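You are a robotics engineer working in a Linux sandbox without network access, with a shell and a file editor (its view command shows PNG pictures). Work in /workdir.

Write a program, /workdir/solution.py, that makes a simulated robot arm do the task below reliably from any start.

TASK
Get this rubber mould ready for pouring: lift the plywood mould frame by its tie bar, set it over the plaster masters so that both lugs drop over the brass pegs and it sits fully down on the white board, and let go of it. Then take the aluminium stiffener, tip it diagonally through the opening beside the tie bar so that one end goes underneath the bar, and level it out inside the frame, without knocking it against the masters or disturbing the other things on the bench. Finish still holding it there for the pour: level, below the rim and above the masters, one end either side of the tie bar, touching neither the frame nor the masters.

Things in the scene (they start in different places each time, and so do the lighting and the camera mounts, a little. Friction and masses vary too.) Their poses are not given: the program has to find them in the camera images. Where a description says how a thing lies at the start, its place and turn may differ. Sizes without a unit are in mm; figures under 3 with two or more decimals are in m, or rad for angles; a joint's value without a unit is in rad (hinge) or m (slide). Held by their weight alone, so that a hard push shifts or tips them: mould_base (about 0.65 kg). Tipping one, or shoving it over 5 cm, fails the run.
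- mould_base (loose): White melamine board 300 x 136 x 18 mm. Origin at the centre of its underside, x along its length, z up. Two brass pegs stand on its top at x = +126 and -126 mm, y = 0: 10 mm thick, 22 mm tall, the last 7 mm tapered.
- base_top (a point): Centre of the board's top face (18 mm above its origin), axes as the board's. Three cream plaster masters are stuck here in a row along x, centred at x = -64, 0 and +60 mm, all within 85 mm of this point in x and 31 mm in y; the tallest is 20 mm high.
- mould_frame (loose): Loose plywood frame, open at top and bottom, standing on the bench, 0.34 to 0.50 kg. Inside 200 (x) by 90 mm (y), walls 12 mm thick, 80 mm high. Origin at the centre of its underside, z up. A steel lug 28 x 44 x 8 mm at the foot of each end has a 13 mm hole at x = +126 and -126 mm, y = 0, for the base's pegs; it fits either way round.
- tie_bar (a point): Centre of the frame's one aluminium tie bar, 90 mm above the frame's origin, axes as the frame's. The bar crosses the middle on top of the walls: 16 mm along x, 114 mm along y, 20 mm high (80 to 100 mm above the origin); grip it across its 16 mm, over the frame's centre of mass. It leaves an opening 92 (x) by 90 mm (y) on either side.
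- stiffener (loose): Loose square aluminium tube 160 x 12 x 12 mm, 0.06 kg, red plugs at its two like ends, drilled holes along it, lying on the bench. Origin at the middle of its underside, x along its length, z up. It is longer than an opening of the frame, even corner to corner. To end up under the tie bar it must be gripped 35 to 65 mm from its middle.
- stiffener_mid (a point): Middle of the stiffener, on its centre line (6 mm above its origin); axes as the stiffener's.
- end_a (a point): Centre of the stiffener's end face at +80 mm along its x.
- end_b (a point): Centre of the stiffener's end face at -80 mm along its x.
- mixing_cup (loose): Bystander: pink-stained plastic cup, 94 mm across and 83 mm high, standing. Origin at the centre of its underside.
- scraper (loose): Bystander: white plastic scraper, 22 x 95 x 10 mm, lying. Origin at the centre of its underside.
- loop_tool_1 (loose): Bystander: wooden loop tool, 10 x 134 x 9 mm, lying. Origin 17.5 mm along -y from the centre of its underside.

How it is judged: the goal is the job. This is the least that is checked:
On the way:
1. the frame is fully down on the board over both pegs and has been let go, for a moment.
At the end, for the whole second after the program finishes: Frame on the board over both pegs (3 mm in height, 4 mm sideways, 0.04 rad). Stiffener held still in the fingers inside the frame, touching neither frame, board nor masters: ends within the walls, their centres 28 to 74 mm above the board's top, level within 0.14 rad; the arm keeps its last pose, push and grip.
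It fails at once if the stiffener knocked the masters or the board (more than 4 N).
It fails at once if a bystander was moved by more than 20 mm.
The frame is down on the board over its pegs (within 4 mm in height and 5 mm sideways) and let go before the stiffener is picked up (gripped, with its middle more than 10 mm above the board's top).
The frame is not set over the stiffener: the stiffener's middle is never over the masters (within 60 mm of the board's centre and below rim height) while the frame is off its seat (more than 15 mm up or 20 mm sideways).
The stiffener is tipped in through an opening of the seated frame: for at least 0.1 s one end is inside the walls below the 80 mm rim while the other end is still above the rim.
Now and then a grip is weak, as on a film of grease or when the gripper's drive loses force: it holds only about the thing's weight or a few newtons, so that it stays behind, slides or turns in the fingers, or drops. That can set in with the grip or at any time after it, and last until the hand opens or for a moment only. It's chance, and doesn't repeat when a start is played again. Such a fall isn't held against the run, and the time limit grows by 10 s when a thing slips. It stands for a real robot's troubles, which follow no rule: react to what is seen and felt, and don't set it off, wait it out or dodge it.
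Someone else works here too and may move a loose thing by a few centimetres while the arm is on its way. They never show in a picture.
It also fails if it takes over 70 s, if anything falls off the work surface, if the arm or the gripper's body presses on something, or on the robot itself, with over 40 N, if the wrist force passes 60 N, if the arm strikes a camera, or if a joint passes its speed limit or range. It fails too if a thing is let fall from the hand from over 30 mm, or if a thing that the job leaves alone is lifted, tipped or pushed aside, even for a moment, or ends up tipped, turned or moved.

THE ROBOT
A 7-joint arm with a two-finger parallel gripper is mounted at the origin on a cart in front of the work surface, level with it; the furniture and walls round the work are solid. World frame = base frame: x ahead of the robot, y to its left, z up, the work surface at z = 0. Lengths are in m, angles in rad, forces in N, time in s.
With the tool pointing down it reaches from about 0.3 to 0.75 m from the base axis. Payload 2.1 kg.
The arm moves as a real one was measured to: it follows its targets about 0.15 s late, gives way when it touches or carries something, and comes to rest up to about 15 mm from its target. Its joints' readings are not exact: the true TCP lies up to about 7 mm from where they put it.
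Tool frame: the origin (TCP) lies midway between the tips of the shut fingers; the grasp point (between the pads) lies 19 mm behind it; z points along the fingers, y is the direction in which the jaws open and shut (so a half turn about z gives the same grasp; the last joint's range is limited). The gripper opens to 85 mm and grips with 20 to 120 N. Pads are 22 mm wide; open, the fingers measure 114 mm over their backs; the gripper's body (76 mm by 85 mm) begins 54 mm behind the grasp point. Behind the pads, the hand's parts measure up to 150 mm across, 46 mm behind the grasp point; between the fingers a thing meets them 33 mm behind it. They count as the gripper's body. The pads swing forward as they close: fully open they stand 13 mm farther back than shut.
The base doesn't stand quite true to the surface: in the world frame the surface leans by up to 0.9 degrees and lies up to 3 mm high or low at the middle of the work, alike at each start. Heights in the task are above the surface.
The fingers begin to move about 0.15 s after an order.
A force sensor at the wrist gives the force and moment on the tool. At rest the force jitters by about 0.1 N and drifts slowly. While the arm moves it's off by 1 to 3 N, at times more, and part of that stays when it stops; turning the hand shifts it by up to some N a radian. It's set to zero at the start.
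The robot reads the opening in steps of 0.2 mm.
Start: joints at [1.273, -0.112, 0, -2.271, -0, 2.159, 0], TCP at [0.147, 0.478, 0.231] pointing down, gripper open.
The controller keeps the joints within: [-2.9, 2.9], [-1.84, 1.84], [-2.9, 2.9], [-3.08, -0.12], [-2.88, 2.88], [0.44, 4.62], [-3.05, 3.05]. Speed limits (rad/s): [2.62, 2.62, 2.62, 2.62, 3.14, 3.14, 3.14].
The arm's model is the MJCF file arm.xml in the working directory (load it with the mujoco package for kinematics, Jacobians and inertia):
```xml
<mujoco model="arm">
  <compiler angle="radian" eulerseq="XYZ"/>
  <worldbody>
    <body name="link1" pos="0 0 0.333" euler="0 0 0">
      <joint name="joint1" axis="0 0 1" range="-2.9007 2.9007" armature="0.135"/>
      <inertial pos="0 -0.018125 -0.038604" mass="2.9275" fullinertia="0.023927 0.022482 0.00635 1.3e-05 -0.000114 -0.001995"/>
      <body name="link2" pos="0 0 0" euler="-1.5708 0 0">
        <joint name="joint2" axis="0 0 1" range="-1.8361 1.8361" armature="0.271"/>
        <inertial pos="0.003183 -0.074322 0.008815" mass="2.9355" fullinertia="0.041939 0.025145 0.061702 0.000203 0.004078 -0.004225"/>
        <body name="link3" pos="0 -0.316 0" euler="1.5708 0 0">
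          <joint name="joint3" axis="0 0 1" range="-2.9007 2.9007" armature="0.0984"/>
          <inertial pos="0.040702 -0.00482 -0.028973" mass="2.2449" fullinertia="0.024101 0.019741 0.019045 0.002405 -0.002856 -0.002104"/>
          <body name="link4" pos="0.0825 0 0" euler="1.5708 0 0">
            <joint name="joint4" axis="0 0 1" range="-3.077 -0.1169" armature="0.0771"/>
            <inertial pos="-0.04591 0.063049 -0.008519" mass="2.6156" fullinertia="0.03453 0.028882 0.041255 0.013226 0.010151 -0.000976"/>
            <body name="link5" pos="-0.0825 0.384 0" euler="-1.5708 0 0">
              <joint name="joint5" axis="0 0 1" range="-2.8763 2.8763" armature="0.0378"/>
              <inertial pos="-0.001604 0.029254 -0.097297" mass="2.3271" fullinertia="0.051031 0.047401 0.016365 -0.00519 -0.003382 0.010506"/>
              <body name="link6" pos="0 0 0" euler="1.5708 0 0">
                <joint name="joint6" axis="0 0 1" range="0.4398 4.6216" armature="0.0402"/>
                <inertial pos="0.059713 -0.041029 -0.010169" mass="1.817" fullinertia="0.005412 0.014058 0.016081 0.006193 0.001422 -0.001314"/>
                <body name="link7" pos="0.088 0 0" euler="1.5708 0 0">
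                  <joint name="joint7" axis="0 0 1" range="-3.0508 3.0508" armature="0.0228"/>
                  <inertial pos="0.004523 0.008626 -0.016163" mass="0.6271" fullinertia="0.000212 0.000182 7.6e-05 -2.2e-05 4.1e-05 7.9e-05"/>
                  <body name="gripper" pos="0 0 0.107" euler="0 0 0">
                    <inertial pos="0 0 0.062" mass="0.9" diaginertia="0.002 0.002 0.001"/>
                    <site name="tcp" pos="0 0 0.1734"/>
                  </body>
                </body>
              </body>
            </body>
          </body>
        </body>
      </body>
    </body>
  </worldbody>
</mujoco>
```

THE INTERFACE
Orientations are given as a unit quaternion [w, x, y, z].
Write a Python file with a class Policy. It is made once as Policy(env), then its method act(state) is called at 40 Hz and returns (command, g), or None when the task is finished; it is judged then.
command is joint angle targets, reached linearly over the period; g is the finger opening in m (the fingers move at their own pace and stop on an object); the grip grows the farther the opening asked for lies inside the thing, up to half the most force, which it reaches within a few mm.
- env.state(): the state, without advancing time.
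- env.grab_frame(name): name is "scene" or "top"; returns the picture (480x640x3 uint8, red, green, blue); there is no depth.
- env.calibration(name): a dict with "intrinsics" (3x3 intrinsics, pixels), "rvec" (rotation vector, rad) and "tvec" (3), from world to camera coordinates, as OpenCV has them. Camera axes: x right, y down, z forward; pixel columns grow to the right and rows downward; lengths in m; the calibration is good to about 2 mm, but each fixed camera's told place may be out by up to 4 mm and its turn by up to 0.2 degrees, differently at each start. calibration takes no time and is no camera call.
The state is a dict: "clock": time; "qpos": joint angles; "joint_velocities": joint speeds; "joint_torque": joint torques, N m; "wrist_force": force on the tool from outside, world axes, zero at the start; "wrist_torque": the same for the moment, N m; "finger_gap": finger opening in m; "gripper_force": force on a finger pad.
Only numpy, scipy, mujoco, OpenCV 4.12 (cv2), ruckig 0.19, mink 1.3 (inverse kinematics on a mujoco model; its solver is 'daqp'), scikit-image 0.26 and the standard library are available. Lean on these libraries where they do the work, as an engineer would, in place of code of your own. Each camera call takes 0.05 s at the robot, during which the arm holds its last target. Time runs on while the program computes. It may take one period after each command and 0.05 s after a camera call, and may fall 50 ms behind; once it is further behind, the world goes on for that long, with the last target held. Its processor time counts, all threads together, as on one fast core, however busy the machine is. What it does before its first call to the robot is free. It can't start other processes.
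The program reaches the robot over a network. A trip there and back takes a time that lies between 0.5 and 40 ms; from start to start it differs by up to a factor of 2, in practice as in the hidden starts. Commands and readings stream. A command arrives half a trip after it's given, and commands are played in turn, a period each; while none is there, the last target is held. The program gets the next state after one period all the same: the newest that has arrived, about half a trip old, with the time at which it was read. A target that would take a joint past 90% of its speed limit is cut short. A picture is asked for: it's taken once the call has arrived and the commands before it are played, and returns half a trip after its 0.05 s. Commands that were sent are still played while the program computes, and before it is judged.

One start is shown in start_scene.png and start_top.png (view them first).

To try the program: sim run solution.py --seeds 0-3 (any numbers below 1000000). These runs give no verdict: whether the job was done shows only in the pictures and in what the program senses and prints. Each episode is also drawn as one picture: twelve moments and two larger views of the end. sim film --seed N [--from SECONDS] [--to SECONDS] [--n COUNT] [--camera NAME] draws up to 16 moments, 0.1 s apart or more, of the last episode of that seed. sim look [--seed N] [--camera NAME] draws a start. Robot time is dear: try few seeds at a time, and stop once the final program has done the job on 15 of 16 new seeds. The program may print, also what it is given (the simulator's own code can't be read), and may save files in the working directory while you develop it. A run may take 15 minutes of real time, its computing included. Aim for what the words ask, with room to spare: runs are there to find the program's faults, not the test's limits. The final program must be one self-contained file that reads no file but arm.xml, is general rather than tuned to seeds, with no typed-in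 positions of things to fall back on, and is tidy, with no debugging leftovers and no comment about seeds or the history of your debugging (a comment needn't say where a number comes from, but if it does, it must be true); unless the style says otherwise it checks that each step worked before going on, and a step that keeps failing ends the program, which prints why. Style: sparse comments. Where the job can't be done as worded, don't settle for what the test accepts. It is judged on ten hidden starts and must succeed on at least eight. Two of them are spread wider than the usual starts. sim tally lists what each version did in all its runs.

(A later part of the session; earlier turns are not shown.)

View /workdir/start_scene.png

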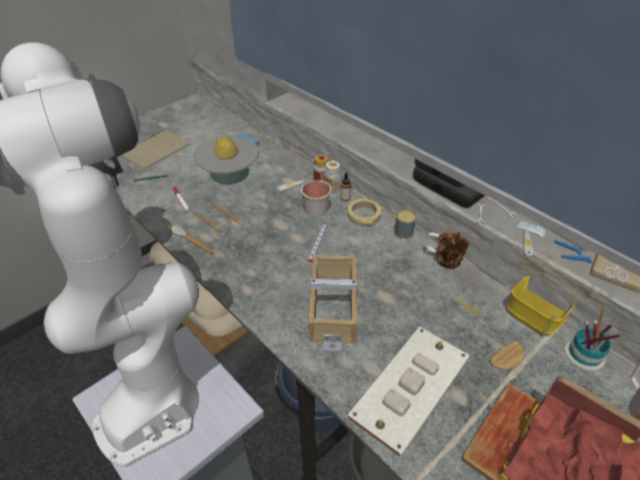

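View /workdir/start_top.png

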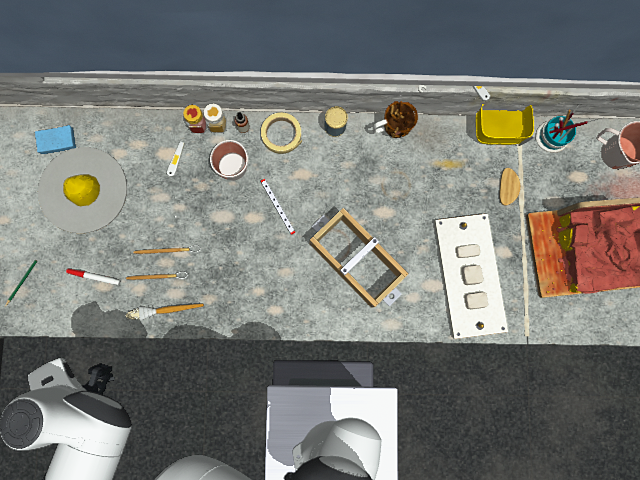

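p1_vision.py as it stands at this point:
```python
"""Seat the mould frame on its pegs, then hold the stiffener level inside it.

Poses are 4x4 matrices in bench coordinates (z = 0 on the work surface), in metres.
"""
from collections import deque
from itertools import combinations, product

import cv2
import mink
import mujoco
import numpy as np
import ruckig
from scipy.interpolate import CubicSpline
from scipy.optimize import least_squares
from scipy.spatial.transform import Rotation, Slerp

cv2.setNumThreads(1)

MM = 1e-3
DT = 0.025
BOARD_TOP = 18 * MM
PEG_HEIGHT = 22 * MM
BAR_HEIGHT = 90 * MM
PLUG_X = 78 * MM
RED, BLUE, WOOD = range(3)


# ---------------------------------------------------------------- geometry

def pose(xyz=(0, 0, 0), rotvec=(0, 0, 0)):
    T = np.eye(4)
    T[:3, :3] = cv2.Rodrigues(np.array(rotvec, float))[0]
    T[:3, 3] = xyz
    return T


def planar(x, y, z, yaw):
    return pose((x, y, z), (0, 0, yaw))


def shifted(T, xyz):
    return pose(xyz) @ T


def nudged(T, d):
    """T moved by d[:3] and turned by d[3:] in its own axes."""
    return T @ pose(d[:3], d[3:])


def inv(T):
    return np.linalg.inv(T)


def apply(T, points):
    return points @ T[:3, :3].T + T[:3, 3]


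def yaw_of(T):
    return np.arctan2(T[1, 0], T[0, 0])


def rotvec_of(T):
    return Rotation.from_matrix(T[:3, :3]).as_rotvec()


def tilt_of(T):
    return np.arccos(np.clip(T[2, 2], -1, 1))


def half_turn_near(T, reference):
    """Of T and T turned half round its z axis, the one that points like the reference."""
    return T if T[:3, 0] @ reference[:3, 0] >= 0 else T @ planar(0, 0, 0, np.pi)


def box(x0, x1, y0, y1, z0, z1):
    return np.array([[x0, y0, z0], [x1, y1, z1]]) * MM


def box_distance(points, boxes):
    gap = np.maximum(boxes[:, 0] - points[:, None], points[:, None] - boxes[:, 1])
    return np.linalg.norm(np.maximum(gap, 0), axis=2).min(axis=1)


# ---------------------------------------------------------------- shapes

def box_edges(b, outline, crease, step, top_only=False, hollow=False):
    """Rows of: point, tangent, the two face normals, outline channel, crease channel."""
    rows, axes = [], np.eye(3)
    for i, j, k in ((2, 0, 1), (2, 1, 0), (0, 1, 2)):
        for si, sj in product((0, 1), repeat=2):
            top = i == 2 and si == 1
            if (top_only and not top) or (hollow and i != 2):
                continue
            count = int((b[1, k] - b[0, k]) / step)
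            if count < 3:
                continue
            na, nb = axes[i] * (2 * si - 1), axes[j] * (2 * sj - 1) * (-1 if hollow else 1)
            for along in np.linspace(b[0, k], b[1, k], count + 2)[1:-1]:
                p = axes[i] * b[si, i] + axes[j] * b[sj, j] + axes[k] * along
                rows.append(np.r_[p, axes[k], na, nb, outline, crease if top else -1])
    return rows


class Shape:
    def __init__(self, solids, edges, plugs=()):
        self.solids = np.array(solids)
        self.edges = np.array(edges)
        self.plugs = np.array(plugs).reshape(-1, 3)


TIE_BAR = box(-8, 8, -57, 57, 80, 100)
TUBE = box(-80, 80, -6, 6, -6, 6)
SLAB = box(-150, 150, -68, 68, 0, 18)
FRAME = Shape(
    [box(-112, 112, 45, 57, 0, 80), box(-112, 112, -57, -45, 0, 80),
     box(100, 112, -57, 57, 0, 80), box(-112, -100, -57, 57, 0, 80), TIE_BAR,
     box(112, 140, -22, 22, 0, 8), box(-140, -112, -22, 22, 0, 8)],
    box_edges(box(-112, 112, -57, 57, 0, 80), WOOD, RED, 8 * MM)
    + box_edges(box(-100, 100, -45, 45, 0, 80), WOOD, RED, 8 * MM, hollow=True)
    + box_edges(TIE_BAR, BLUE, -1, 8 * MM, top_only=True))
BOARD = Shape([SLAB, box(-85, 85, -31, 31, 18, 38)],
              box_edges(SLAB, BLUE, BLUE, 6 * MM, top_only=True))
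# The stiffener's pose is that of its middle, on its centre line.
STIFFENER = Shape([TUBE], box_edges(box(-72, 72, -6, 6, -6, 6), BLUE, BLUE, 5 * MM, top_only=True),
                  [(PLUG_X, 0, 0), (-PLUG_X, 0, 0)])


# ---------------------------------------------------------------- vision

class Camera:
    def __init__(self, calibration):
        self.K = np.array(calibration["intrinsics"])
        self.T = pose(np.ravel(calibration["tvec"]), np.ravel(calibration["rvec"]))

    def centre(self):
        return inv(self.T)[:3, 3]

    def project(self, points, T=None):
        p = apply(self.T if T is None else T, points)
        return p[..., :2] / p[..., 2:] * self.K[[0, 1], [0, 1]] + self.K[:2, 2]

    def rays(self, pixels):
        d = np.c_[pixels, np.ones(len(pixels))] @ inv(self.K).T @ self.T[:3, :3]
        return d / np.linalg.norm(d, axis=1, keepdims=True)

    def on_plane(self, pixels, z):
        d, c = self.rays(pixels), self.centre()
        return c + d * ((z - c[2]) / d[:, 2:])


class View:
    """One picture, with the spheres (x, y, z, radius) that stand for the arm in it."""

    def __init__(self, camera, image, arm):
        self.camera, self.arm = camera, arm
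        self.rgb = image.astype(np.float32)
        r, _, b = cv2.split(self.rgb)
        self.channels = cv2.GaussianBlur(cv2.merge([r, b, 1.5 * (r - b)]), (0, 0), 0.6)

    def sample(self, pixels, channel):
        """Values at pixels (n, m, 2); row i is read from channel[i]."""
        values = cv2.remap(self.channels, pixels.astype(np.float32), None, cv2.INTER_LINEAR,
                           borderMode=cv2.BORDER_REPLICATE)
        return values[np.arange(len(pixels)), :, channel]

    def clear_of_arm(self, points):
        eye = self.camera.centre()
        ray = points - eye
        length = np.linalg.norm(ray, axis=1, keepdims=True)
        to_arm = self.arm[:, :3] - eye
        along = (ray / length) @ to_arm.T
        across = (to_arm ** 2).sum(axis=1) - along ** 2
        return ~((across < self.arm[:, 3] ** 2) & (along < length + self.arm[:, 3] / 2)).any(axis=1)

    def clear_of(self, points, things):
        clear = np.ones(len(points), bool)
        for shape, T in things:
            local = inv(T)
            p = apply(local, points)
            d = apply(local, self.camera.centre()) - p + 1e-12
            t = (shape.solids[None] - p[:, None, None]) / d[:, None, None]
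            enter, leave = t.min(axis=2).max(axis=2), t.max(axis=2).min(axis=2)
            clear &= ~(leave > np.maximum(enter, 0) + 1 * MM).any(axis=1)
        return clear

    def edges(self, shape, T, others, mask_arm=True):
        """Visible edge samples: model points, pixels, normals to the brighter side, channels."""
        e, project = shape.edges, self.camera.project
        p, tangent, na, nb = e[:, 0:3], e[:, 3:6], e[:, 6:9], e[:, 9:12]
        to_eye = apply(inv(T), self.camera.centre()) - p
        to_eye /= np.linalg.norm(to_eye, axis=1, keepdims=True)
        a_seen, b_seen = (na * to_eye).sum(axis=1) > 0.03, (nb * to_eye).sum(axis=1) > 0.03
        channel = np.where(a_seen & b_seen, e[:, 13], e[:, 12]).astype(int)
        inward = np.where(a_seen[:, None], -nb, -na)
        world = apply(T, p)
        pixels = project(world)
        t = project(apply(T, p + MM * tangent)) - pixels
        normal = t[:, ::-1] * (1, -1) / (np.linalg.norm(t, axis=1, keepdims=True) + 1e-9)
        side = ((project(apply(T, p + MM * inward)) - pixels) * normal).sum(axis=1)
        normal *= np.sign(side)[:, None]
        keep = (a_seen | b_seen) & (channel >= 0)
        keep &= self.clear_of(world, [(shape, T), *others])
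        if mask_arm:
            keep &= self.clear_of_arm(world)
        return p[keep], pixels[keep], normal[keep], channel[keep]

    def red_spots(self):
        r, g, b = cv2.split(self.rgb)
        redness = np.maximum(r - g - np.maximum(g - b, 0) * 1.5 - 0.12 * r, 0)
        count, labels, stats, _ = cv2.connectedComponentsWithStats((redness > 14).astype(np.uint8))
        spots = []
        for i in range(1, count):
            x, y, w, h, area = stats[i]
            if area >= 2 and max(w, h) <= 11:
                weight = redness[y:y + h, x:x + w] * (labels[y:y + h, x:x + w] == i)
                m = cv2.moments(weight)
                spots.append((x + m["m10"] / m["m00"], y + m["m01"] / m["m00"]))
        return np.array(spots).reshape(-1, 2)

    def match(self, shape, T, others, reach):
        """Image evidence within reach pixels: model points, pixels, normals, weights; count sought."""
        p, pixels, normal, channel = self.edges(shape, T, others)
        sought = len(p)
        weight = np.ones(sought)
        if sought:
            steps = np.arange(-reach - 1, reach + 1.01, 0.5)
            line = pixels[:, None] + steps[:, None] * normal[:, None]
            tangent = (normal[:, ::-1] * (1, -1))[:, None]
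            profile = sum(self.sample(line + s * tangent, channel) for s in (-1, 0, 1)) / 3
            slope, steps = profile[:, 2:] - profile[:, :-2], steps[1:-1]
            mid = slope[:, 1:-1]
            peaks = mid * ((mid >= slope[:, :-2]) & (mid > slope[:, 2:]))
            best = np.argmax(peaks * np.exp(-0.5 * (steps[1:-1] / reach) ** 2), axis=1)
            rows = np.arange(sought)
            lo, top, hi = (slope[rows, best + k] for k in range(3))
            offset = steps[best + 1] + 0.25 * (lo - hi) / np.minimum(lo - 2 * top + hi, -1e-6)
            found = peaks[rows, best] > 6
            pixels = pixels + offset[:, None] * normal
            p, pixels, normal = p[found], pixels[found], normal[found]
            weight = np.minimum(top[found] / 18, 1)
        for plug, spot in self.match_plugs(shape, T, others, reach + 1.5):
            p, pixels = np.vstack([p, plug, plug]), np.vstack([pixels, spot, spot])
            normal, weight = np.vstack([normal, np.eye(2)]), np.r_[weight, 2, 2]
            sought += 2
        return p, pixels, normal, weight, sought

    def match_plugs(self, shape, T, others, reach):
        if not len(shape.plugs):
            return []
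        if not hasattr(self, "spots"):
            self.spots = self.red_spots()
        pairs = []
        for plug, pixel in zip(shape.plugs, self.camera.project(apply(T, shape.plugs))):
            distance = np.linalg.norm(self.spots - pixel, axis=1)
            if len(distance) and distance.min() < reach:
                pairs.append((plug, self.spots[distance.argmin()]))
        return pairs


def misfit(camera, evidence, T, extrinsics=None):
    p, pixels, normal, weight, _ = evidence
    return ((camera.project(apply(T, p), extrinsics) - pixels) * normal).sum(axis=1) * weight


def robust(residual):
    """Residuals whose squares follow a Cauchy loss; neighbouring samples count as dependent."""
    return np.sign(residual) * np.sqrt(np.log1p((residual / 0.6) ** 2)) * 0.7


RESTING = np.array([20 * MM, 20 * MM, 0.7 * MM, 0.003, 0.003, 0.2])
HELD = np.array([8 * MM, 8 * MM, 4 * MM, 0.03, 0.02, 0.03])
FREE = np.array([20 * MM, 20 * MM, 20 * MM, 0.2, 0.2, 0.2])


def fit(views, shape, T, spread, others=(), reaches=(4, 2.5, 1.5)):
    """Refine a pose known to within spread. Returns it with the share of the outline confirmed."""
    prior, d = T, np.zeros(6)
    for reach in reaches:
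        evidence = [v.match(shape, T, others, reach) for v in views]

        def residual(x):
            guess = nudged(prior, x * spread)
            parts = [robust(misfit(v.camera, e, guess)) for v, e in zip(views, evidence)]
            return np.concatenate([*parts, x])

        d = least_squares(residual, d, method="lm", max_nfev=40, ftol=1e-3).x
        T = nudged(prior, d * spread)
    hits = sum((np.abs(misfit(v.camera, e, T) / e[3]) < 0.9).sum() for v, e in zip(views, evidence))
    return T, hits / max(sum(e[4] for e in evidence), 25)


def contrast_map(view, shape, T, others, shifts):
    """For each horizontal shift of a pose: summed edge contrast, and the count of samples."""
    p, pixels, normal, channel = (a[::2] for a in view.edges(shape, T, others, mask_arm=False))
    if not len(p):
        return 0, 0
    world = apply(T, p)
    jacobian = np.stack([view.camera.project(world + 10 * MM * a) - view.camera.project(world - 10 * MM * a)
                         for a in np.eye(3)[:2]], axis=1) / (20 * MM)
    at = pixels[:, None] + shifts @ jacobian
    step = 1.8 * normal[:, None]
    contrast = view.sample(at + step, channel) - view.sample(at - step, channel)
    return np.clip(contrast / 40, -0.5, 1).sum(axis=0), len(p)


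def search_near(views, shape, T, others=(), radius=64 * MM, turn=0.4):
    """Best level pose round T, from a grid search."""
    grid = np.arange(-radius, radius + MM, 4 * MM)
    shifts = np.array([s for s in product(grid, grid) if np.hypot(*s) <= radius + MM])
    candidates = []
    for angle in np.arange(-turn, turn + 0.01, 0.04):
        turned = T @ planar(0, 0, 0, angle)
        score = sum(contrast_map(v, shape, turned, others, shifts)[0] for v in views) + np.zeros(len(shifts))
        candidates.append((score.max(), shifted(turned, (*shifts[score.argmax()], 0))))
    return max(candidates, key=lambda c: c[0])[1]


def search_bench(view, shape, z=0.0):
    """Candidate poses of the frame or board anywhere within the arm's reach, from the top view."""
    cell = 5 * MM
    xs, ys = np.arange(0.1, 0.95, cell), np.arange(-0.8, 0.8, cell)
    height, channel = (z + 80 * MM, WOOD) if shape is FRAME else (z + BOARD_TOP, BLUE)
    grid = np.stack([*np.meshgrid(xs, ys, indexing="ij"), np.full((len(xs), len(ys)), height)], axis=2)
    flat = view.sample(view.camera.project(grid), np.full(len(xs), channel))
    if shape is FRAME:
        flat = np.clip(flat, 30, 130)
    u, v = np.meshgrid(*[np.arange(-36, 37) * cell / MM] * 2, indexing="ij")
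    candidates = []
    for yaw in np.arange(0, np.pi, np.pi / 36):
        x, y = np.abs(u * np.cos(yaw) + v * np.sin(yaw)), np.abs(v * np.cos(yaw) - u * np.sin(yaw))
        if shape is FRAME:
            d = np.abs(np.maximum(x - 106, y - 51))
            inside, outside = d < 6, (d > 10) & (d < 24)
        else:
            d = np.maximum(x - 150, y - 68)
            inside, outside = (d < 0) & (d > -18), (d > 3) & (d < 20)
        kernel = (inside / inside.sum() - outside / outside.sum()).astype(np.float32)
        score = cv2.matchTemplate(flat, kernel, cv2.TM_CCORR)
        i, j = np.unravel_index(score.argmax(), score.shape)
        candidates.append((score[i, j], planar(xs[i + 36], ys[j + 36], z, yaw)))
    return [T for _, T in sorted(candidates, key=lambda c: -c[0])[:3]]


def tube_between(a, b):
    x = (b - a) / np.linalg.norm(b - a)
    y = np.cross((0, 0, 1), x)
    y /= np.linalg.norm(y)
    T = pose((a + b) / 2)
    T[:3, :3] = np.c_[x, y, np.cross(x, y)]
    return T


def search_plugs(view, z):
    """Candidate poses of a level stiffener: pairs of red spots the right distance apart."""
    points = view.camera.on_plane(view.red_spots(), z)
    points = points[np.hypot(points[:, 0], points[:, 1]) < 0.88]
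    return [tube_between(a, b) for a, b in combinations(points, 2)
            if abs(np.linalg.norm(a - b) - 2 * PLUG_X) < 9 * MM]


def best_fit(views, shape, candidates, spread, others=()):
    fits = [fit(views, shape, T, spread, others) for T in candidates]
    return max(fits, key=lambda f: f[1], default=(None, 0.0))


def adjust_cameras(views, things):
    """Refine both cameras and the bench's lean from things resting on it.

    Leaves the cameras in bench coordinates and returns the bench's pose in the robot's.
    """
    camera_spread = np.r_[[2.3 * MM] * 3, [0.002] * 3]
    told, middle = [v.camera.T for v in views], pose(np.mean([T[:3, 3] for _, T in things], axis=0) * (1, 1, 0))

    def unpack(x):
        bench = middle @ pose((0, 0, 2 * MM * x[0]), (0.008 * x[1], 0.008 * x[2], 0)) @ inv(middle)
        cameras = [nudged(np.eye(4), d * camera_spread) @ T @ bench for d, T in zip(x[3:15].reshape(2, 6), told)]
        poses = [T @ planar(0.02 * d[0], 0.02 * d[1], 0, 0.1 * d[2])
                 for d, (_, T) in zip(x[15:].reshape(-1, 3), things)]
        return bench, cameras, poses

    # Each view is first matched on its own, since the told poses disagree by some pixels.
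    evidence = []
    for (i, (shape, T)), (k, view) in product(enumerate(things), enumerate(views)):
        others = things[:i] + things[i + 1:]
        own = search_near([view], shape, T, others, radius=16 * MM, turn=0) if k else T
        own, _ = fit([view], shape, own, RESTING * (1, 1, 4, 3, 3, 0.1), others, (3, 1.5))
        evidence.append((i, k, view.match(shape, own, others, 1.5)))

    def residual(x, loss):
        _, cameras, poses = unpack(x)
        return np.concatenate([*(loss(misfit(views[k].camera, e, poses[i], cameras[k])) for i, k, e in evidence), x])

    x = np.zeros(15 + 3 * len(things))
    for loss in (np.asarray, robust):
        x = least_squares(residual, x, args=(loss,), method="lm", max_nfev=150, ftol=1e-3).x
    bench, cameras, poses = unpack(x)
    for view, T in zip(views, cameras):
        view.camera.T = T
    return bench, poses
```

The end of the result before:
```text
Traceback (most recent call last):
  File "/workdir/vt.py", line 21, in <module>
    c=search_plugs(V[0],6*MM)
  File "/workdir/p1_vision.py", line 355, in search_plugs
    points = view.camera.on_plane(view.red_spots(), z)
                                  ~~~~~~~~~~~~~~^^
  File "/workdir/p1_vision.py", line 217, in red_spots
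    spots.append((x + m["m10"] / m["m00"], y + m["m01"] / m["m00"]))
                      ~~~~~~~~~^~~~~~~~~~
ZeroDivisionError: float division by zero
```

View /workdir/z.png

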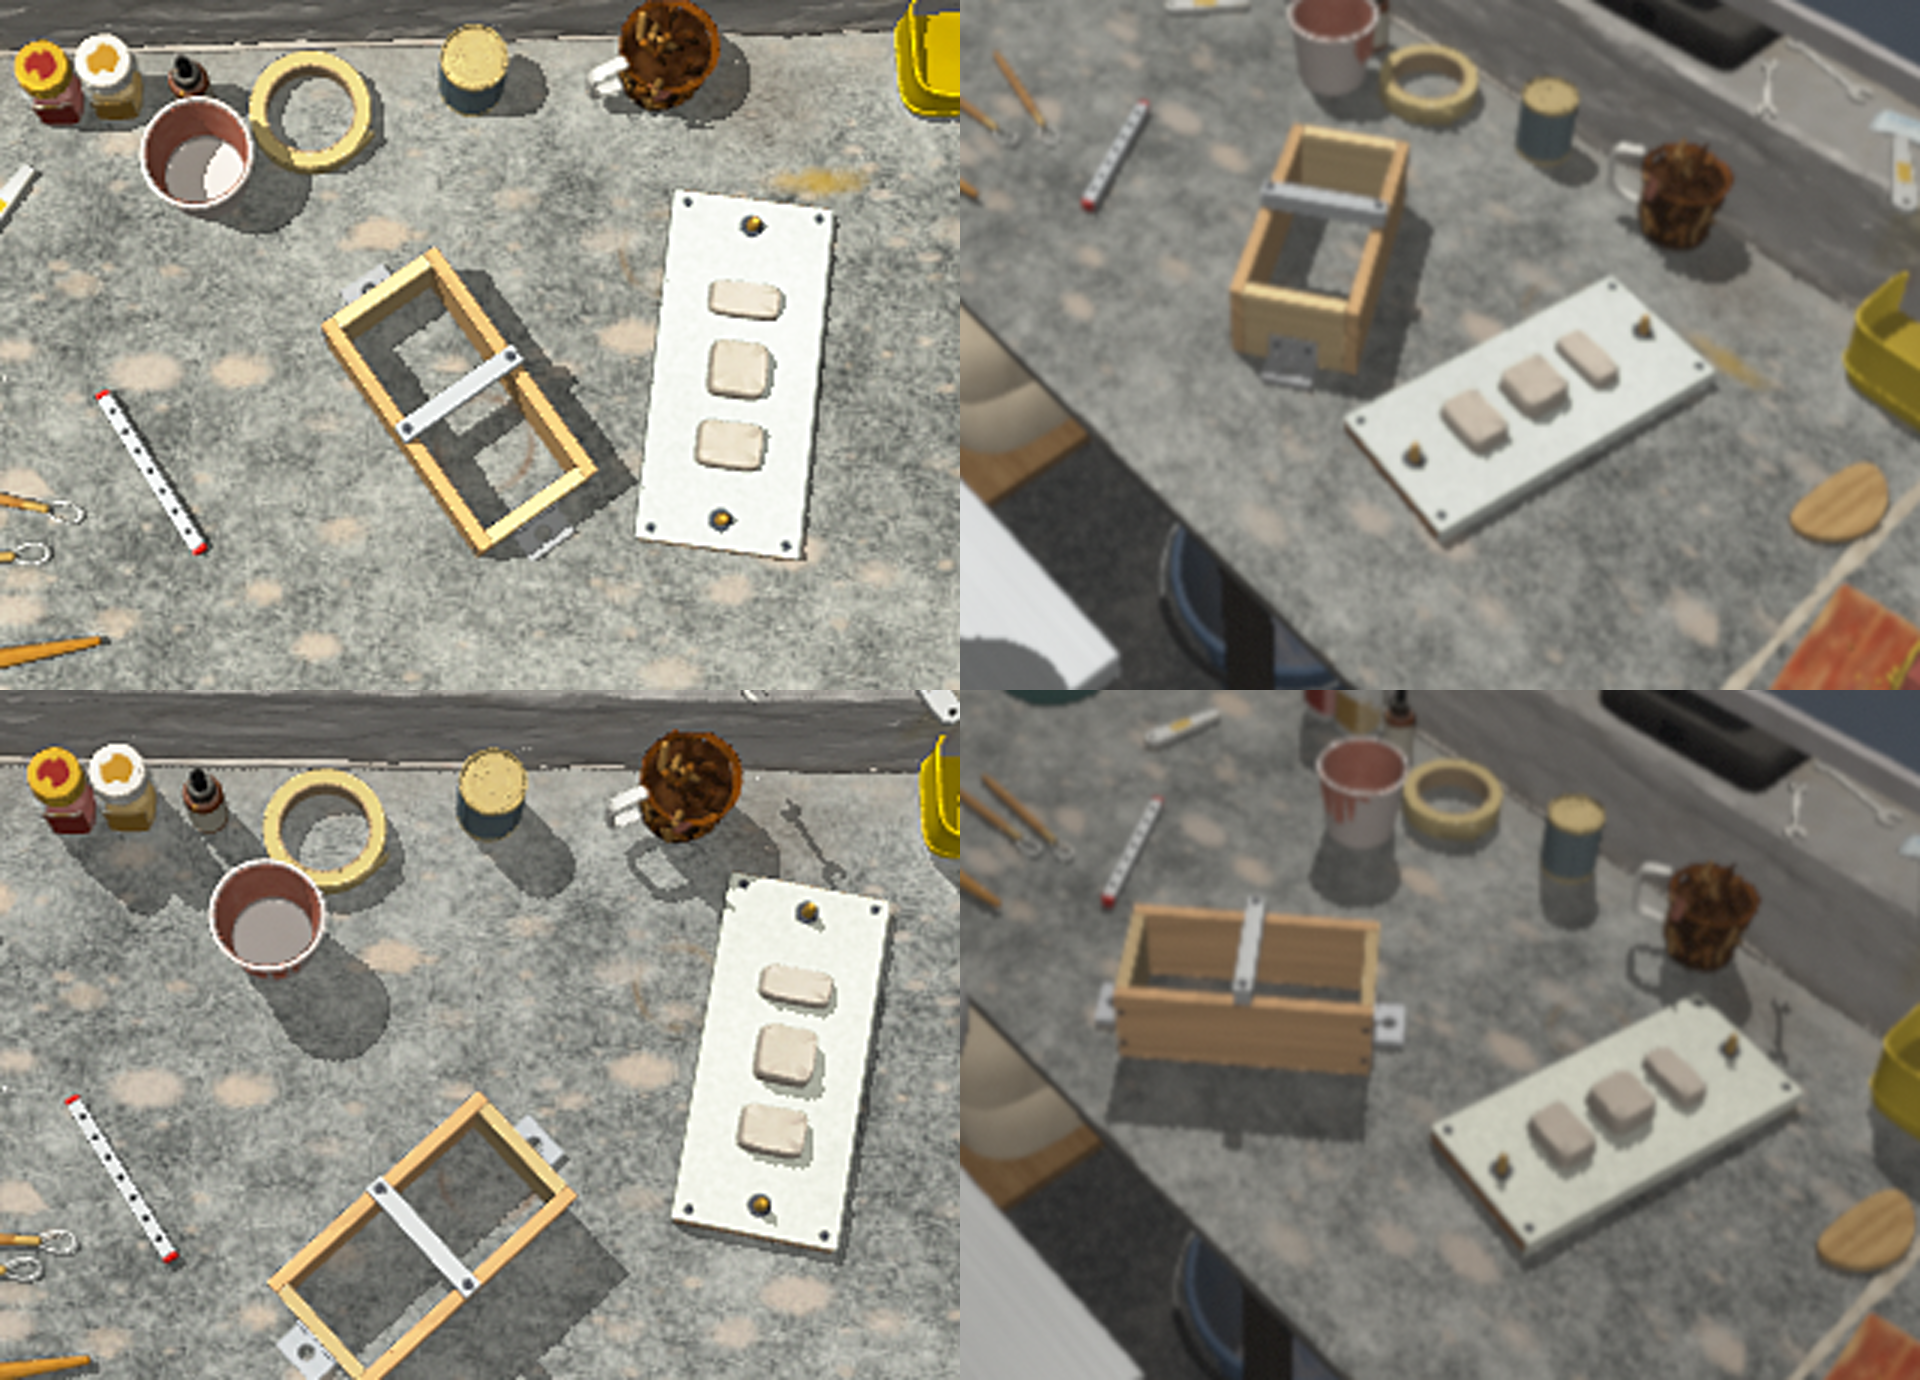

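```bash
cd /workdir; python - <<'E'
s=open('p1_vision.py').read()
s=s.replace('''                m = cv2.moments(weight)
                spots.append((x + m["m10"] / m["m00"], y + m["m01"] / m["m00"]))''','''                spots.append(np.add((x, y), center_of_mass(weight)[::-1]))''').replace("from scipy.optimize","from scipy.ndimage import center_of_mass\nfrom scipy.optimize")
open('p1_vision.py','w').write(s)
E
OMP_NUM_THREADS=1 python vt.py
```

View /workdir/z.png

```text
0 1.00 0.99 1.00 4 t 0.14 0.07 bench z -1.1 [  7.8 -13.6   0. ]
     [ 450.4 -243.7] 2.94 ['1.00', '1.00'] [ 0.2 -0. ] dyaw 0.6 free [ 0.1  0.1 -0.1] [-3.3  1.6 -0.2]
     [588.6  28. ] 2.61 ['0.99', '0.97'] [-0.2 -0.2] dyaw 5.7 free [-0.   0.   0.1] [-0.8 -0.4  0. ]
     [489.6 299.5] 2.83 ['1.00', '0.98'] [1.3 0.1] dyaw -0.1 free [ 0.4  1.1 -0.1] [-197.5   -0.3    0.1]
1 1.00 0.96 1.00 6 t 0.13 0.07 bench z -2.0 [  1.8 -14.2   0. ]
     [543.3  37.3] 0.18 ['1.00', '0.99'] [0.5 0.4] dyaw 1.7 free [ 0.1  0.3 -0.4] [10.9 -4.7 -0.6]
     [ 538.8 -328. ] 0.90 ['0.96', '0.97'] [-0.3 -0.4] dyaw -0.1 free [-0.1 -0.   0.1] [ 0.1  0.8 -0.2]
     [544.  188.5] 2.89 ['1.00', '0.92'] [-0.4  0.1] dyaw 8.0 free [0.4 0.6 0.7] [-152.5   -2.4    0.5]
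2 1.00 0.98 1.00 1 t 0.10 0.07 bench z -0.9 [  7.1 -14.    0. ]
     [ 553.6 -209.1] 2.98 ['1.00', '1.00'] [0.3 0.1] dyaw 0.2 free [ 0.1  0.  -0.2] [-0.6  2.2 -0.3]
     [529.6  26.7] 0.58 ['0.98', '0.97'] [-0.3 -0.7] dyaw -3.6 free [-0.4 -0.3  0.7] [0.4 0.1 1.1]
     [485.5 284.7] -2.60 ['1.00', '1.00'] [-1.1  0. ] dyaw 4.9 free [ 0.   0.9 -1. ] [-111.3   -3.1    0.2]
3 1.00 0.99 1.00 7 t 0.15 0.08 bench z -1.4 [ -0.2 -15.2   0. ]
     [536.9  71.3] 0.03 ['1.00', '1.00'] [0.6 0.5] dyaw 1.2 free [ 0.3  0.4 -0.7] [ 7.7 -3.3 -0.9]
     [ 491.3 -233.7] 0.15 ['0.98', '0.98'] [-0.2 -0.6] dyaw -1.2 free [0.1 0.3 0.3] [ 4.8 -2.8 -0.1]
     [502.9 229.6] -2.73 ['1.00', '0.97'] [-2.6 -1. ] dyaw 5.7 free [-0.   0.4  0.2] [-81.3  -4.7   0.2]
4 1.00 0.95 1.00 5 t 0.13 0.08 bench z -2.3 [  5.5 -13.6   0. ]
     [ 566.2 -213. ] 2.97 ['1.00', '1.00'] [-0.2 -0.1] dyaw -1.1 free [ 0.  0. -0.] [-2.1  1.4 -0.3]
     [532.7  77. ] 2.27 ['0.95', '1.00'] [-0.1  0.2] dyaw -0.3 free [ 0.3  0.  -0.2] [-2.4  2.1 -0.5]
     [425.4 317.3] -2.25 ['1.00', '1.00'] [-0.5 -1.3] dyaw -2.1 free [-0.2 -0.8  3. ] [15.5 18.8 -1.6]
5 0.71 0.97 1.00 3 t 0.12 0.09 bench z -1.4 [  2.3 -15.4   0. ]
     [403.9  44.3] -0.09 ['0.69', '0.64'] [ 6.  -0.1] dyaw 2.0 free [ 4.9 -0.  -0.6] [10.2  3.3  0.3]
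     [ 486.3 -186.2] 2.26 ['0.90', '0.98'] [-0.5 -0.6] dyaw 0.7 free [0.5 0.5 0.2] [-9.2 -0.7  0.2]
     [542.6 271.4] -1.95 ['1.00', '0.98'] [-0.2 -1.1] dyaw -1.6 free [ 0.4 -0.1 -0.3] [ 73.4 -10.5  -1.5]
6 1.00 0.90 1.00 10 t 0.16 0.07 bench z -0.2 [  2.8 -17.    0. ]
     [ 426.6 -357.9] 3.09 ['1.00', '1.00'] [ 0.1 -0.1] dyaw 1.0 free [0. 0. 0.] [-0.4  1.6 -0. ]
     [ 576.1 -120.2] 2.07 ['0.92', '0.99'] [-0.1  0. ] dyaw 2.8 free [ 0.3  0.2 -0.1] [-3.8 -0.5  0.2]
     [410.  207.2] 1.95 ['1.00', '0.98'] [ 0.3 -0.2] dyaw -3.8 free [0.7 0.5 0.2] [-160.1    2.1   -0. ]
7 1.00 0.98 1.00 8 t 0.14 0.07 bench z -1.7 [  3.2 -17.3   0. ]
     [465.1  73. ] 3.03 ['1.00', '1.00'] [0.3 0.5] dyaw 3.0 free [ 0.2  0.3 -0.5] [-10.7  -0.3   0.1]
     [ 529.9 -176.5] 1.09 ['0.98', '0.97'] [-0.2 -0.4] dyaw 1.3 free [ 0.1 -0.2  0.2] [-3.9  1.7 -0.5]
     [491.3 253.2] -1.83 ['1.00', '1.00'] [-1.1 -3.1] dyaw -5.1 free [-0.3 -0.4  1.9] [30.5  0.  -0.2]
8 1.00 0.98 1.00 15 t 0.19 0.08 bench z -0.8 [  4.4 -16.5   0. ]
     [ 428.6 -317. ] 0.12 ['1.00', '1.00'] [-0.2 -0.1] dyaw 1.0 free [ 0.1  0.  -0.1] [-0.6 -2.1 -0.1]
     [532.6 -59.3] 0.63 ['0.98', '0.94'] [0.2 0. ] dyaw -0.4 free [ 0.1 -0.2 -0.1] [-3.   0.3 -0.1]
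     [479.2 271.6] -2.01 ['1.00', '1.00'] [-0.3 -0.7] dyaw 0.1 free [-0.1 -0.2  1. ] [19.5  3.4  0.2]
9 0.72 0.98 1.00 4 t 0.12 0.09 bench z -1.7 [  5.1 -14.    0. ]
     [415.5 -49.8] 0.11 ['0.72', '0.67'] [10.   1.2] dyaw 1.2 free [ 1.1  0.4 -0.4] [ 8.7 -4.6 -1.2]
     [ 609.1 -282. ] 2.88 ['0.97', '0.96'] [-0.3 -0.4] dyaw -0.1 free [-0.   0.   0.1] [-0.4  0.5  0.1]
     [482.4 343.2] -2.30 ['1.00', '1.00'] [-2.  -2.4] dyaw 3.9 free [-0.1 -0.4  1.9] [ -1.9 -11.2   1.2]
10 1.00 1.00 1.00 6 t 0.14 0.07 bench z -1.3 [  6.5 -14.4   0. ]
     [ 552.5 -223.5] 3.00 ['1.00', '1.00'] [0.4 0.1] dyaw 1.3 free [ 0.1  0.1 -0.3] [-2.2  1.8 -0.3]
     [542.1  17.8] 1.09 ['0.98', '0.96'] [-0.5 -0.5] dyaw 1.6 free [-0.2 -0.4  0.6] [-1.7  2.6 -0.4]
     [489.3 275.7] 2.12 ['1.00', '0.98'] [0.5 0.1] dyaw -3.7 free [ 1.   0.9 -0.6] [-214.6    1.6   -0.2]
11 1.00 0.99 1.00 2 t 0.11 0.07 bench z -1.0 [  3.4 -10.2   0. ]
     [ 591.8 -243.1] 2.95 ['1.00', '1.00'] [0.3 0. ] dyaw -1.3 free [ 0.1 -0.1 -0.2] [ 5.9  3.  -0.6]
     [432.3  55. ] 2.32 ['0.99', '0.99'] [-0.1 -0.2] dyaw -1.3 free [ 0.  -0.1  0.1] [ 0.2  1.9 -0.7]
     [487.9 303.2] -2.56 ['1.00', '1.00'] [-0.  0.] dyaw -1.3 free [-0.1  0.2  0.2] [-55.7   4.3   0. ]
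```

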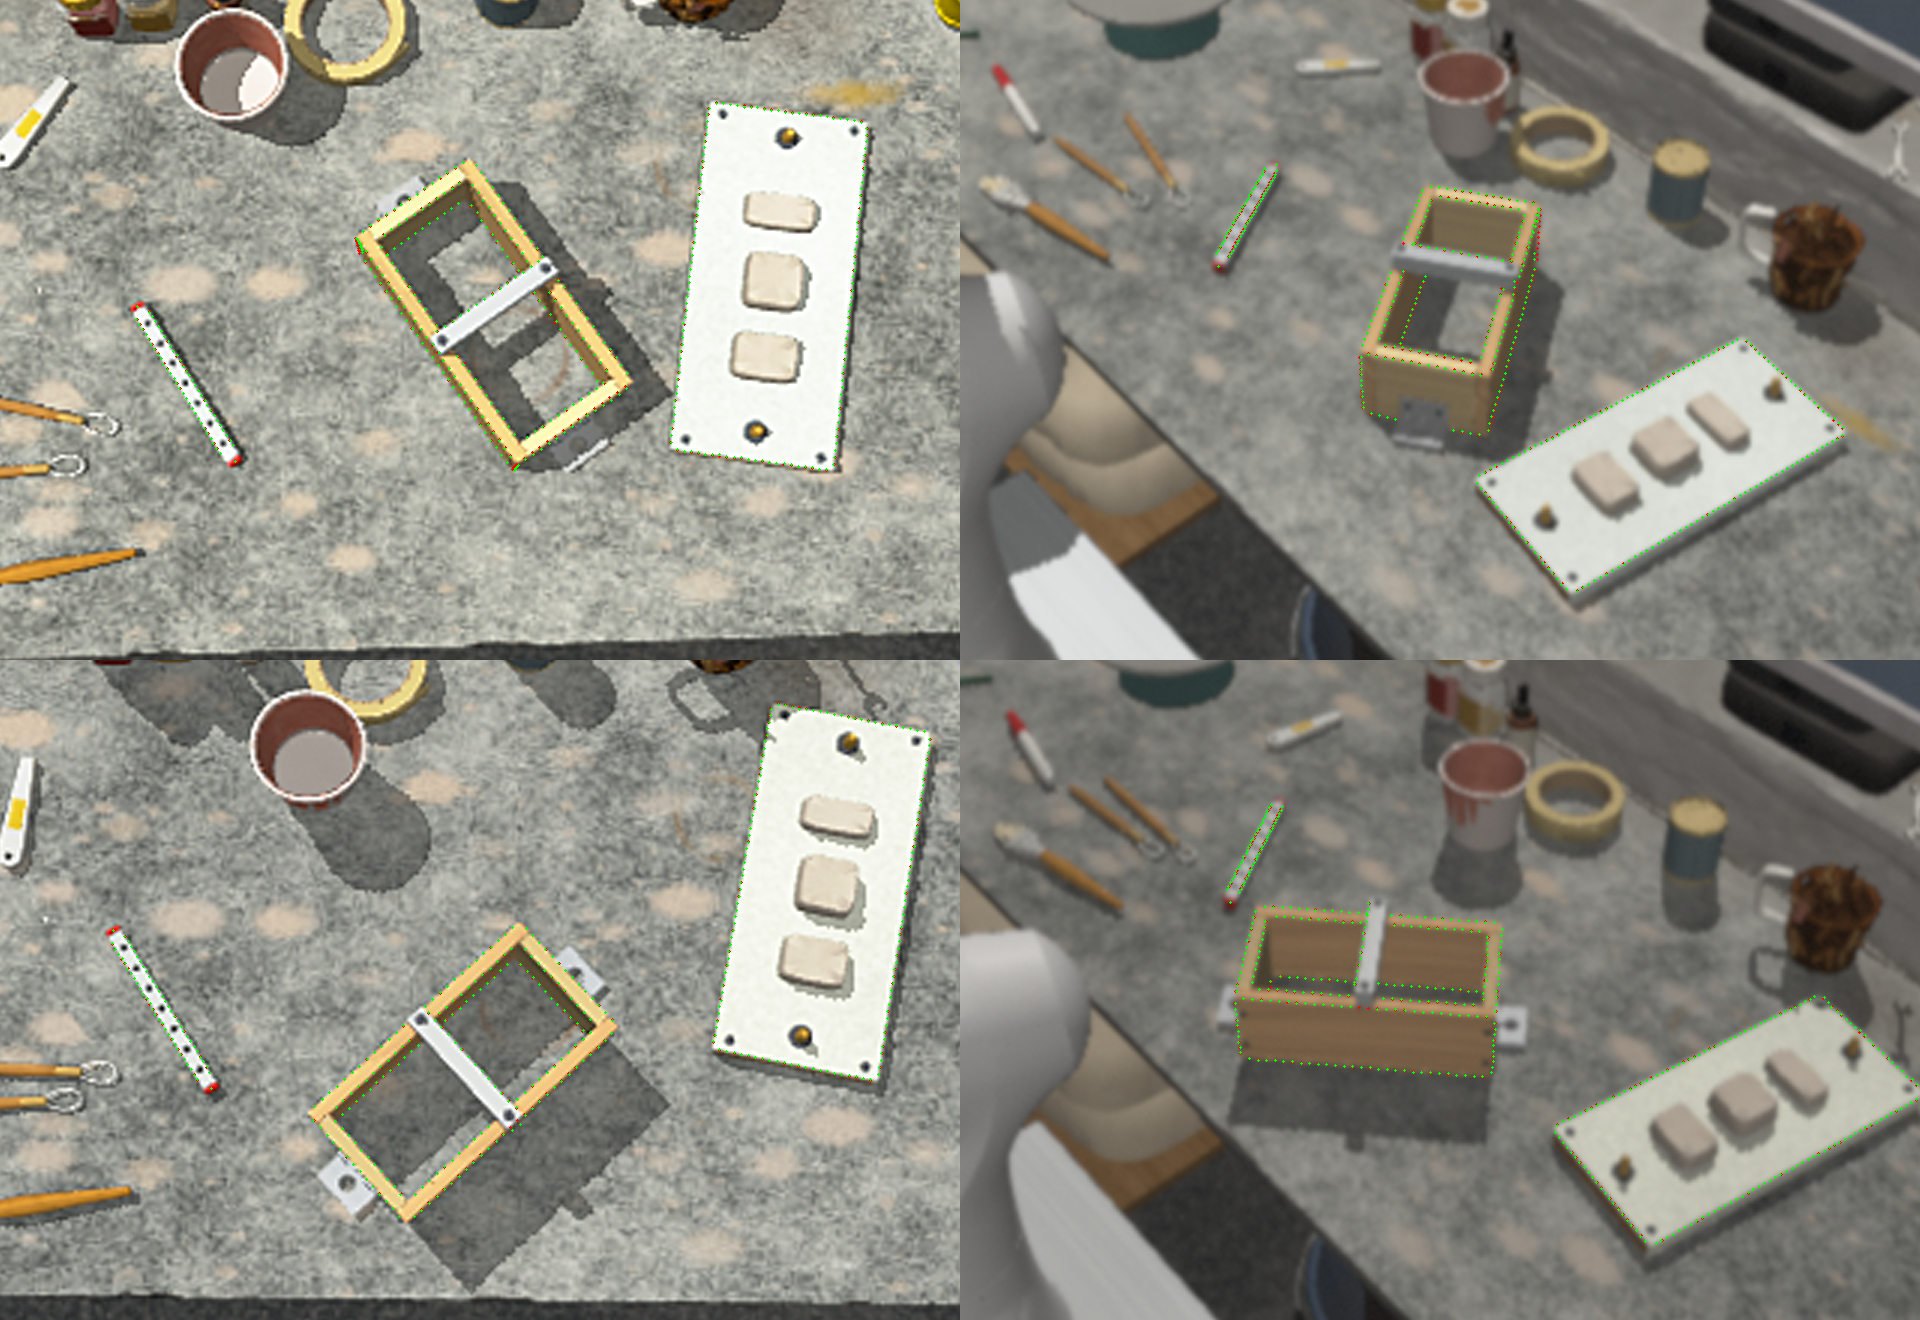

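```bash
cd /workdir; python - <<'E'
s=open('p1_vision.py').read()
s=s.replace('''    if shape is FRAME:
        flat = np.clip(flat, 30, 130)
''','''    flat = np.clip(flat, 30, 130) if shape is FRAME else np.maximum(flat, np.median(flat[60:-50]))
''')
open('p1_vision.py','w').write(s)
E
OMP_NUM_THREADS=1 python vt.py | grep -v '^ '
cat > e1.py <<'E'

import pickle
class Policy:
    def __init__(s,env):
        s.env=env
        s.m=mujoco.MjModel.from_xml_path('arm.xml'); s.c=mink.Configuration(s.m)
        s.task=mink.FrameTask('tcp','site',1,1,lm_damping=1e-6); s.post=mink.PostureTask(s.m,1e-2)
        V=[View(Camera(env.calibration(c)),env.grab_frame(c),np.zeros((0,4))) for c in('top','scene')]
        B,sb=best_fit(V[:1],BOARD,search_bench(V[0],BOARD),RESTING)
        F,sf=best_fit(V[:1],FRAME,search_bench(V[0],FRAME),RESTING)
        S,ss=best_fit(V[:1],STIFFENER,search_plugs(V[0],6*MM),RESTING)
        s.bench,(s.B,s.F,s.S)=adjust_cameras(V,[(BOARD,B),(FRAME,F),(STIFFENER,S)])
        s.cams=[v.camera.T for v in V],[v.camera.K for v in V]
        s.q=env.state()['qpos'].copy(); s.c.update(s.q); s.g=0.07;s.log=[];s.pics=[];s.gen=s.run()
        s.T=inv(s.bench)@s.c.get_transform_frame_to_world('tcp','site').as_matrix()
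    def ik(s,T):
        s.task.set_target(mink.SE3.from_matrix(s.bench@T))
        for _ in range(2):
            q=s.c.q.copy();q[2]*=0.9;s.post.set_target(q)
            s.c.integrate_inplace(mink.solve_ik(s.c,[s.task,s.post],1,'daqp',1e-9),1)
        return s.c.q.copy()
    def move(s,T,t,w=0.8):
        A=s.T;rv=rotvec_of(inv(A)@T);n=int(t/DT)
        for i in range(1,n+1):
            u=i/n;u=u**3*(10-15*u+6*u*u)
            X=A@pose((0,0,0),rv*u);X[:3,3]=A[:3,3]*(1-u)+T[:3,3]*u
            s.q=s.ik(X);yield
        s.T=T
        for _ in range(int(w/DT)): yield
    def pic(s): s.pics.append((s.st,s.env.grab_frame('top'),s.env.grab_frame('scene')))
    def run(s):
        G=pose((0,0,0.071))@pose((0,0,0),(np.pi,0,0))@planar(0,0,0,np.pi/2)
        H=half_turn_near(s.F@G,planar(0,0,0,-0.785))
        yield from s.move(shifted(H,(0,0,.07)),2.5,1.2); s.pic()
        for d in [(2,0,0),(4,0,0),(8,0,0),(0,0,0),(0,3,0),(0,6,0),(0,0,0)]:
            yield from s.move(shifted(H,np.array(d)*MM+(0,0,.07)),.2,.5)
        yield from s.move(H,1.2); s.pic()
        s.g=0
        yield from s.move(H,1.2,0);s.pic()
        yield from s.move(shifted(H,(0,0,.07)),1.2);s.pic()
        H2=half_turn_near(s.B@G,H)
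        yield from s.move(shifted(H2,(0,0,.07)),2);s.pic()
        yield from s.move(shifted(H2,(0,0,.055)),.6);s.pic()
        pickle.dump((s.log,s.pics,s.bench,s.B,s.F,s.S,s.cams),open('e1.pkl','wb'))
    def act(s,st):
        s.st=st
        try: next(s.gen)
        except StopIteration: return None
        s.log.append((st,s.q.copy(),s.g))
        return s.q,s.g
E
cat p1_vision.py e1.py > x1.py; time sim run x1.py --seeds 2; python -c "import matplotlib; print(matplotlib.__version__)"
```

```text
0 1.00 0.99 1.00 4 t 0.14 0.07 bench z -1.1 [  7.8 -13.6   0. ]
1 1.00 0.96 1.00 6 t 0.13 0.07 bench z -2.0 [  1.8 -14.2   0. ]
2 1.00 0.98 1.00 1 t 0.10 0.07 bench z -0.9 [  7.1 -14.    0. ]
3 1.00 0.99 1.00 7 t 0.14 0.08 bench z -1.4 [ -0.2 -15.2   0. ]
4 1.00 0.95 1.00 5 t 0.12 0.07 bench z -2.3 [  5.5 -13.6   0. ]
5 1.00 0.97 1.00 3 t 0.12 0.08 bench z -2.0 [  1.6 -15.8   0. ]
6 1.00 0.90 1.00 10 t 0.16 0.07 bench z -0.1 [  2.8 -17.    0. ]
7 1.00 0.98 1.00 8 t 0.14 0.07 bench z -1.7 [  3.2 -17.3   0. ]
8 1.00 0.98 1.00 15 t 0.18 0.08 bench z -0.8 [  4.4 -16.5   0. ]
9 1.00 0.98 1.00 4 t 0.12 0.07 bench z -1.9 [  5.4 -16.1   0. ]
10 1.00 1.00 1.00 6 t 0.14 0.07 bench z -1.3 [  6.5 -14.4   0. ]
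11 1.00 0.99 1.00 2 t 0.11 0.07 bench z -1.0 [  3.4 -10.2   0. ]
seed 2: ran (20.52 s, 0.13 s of it while the program computed)
  peaks (forces smoothed over 0.04 s; joint_speed as a share of its limit): {'wrist_N': 6.09, 'joint_speed': 0.37}; upsets: ['mould_frame was moved 19 mm at 2.2 s']
seed 2 drawn, picture: /workdir/pics/film_13_2.png
1 run

real	0m28.381s
user	0m0.016s
sys	0m0.012s
Traceback (most recent call last):
  File "<string>", line 1, in <module>
    import matplotlib; print(matplotlib.__version__)
    ^^^^^^^^^^^^^^^^^
ModuleNotFoundError: No module named 'matplotlib'
```

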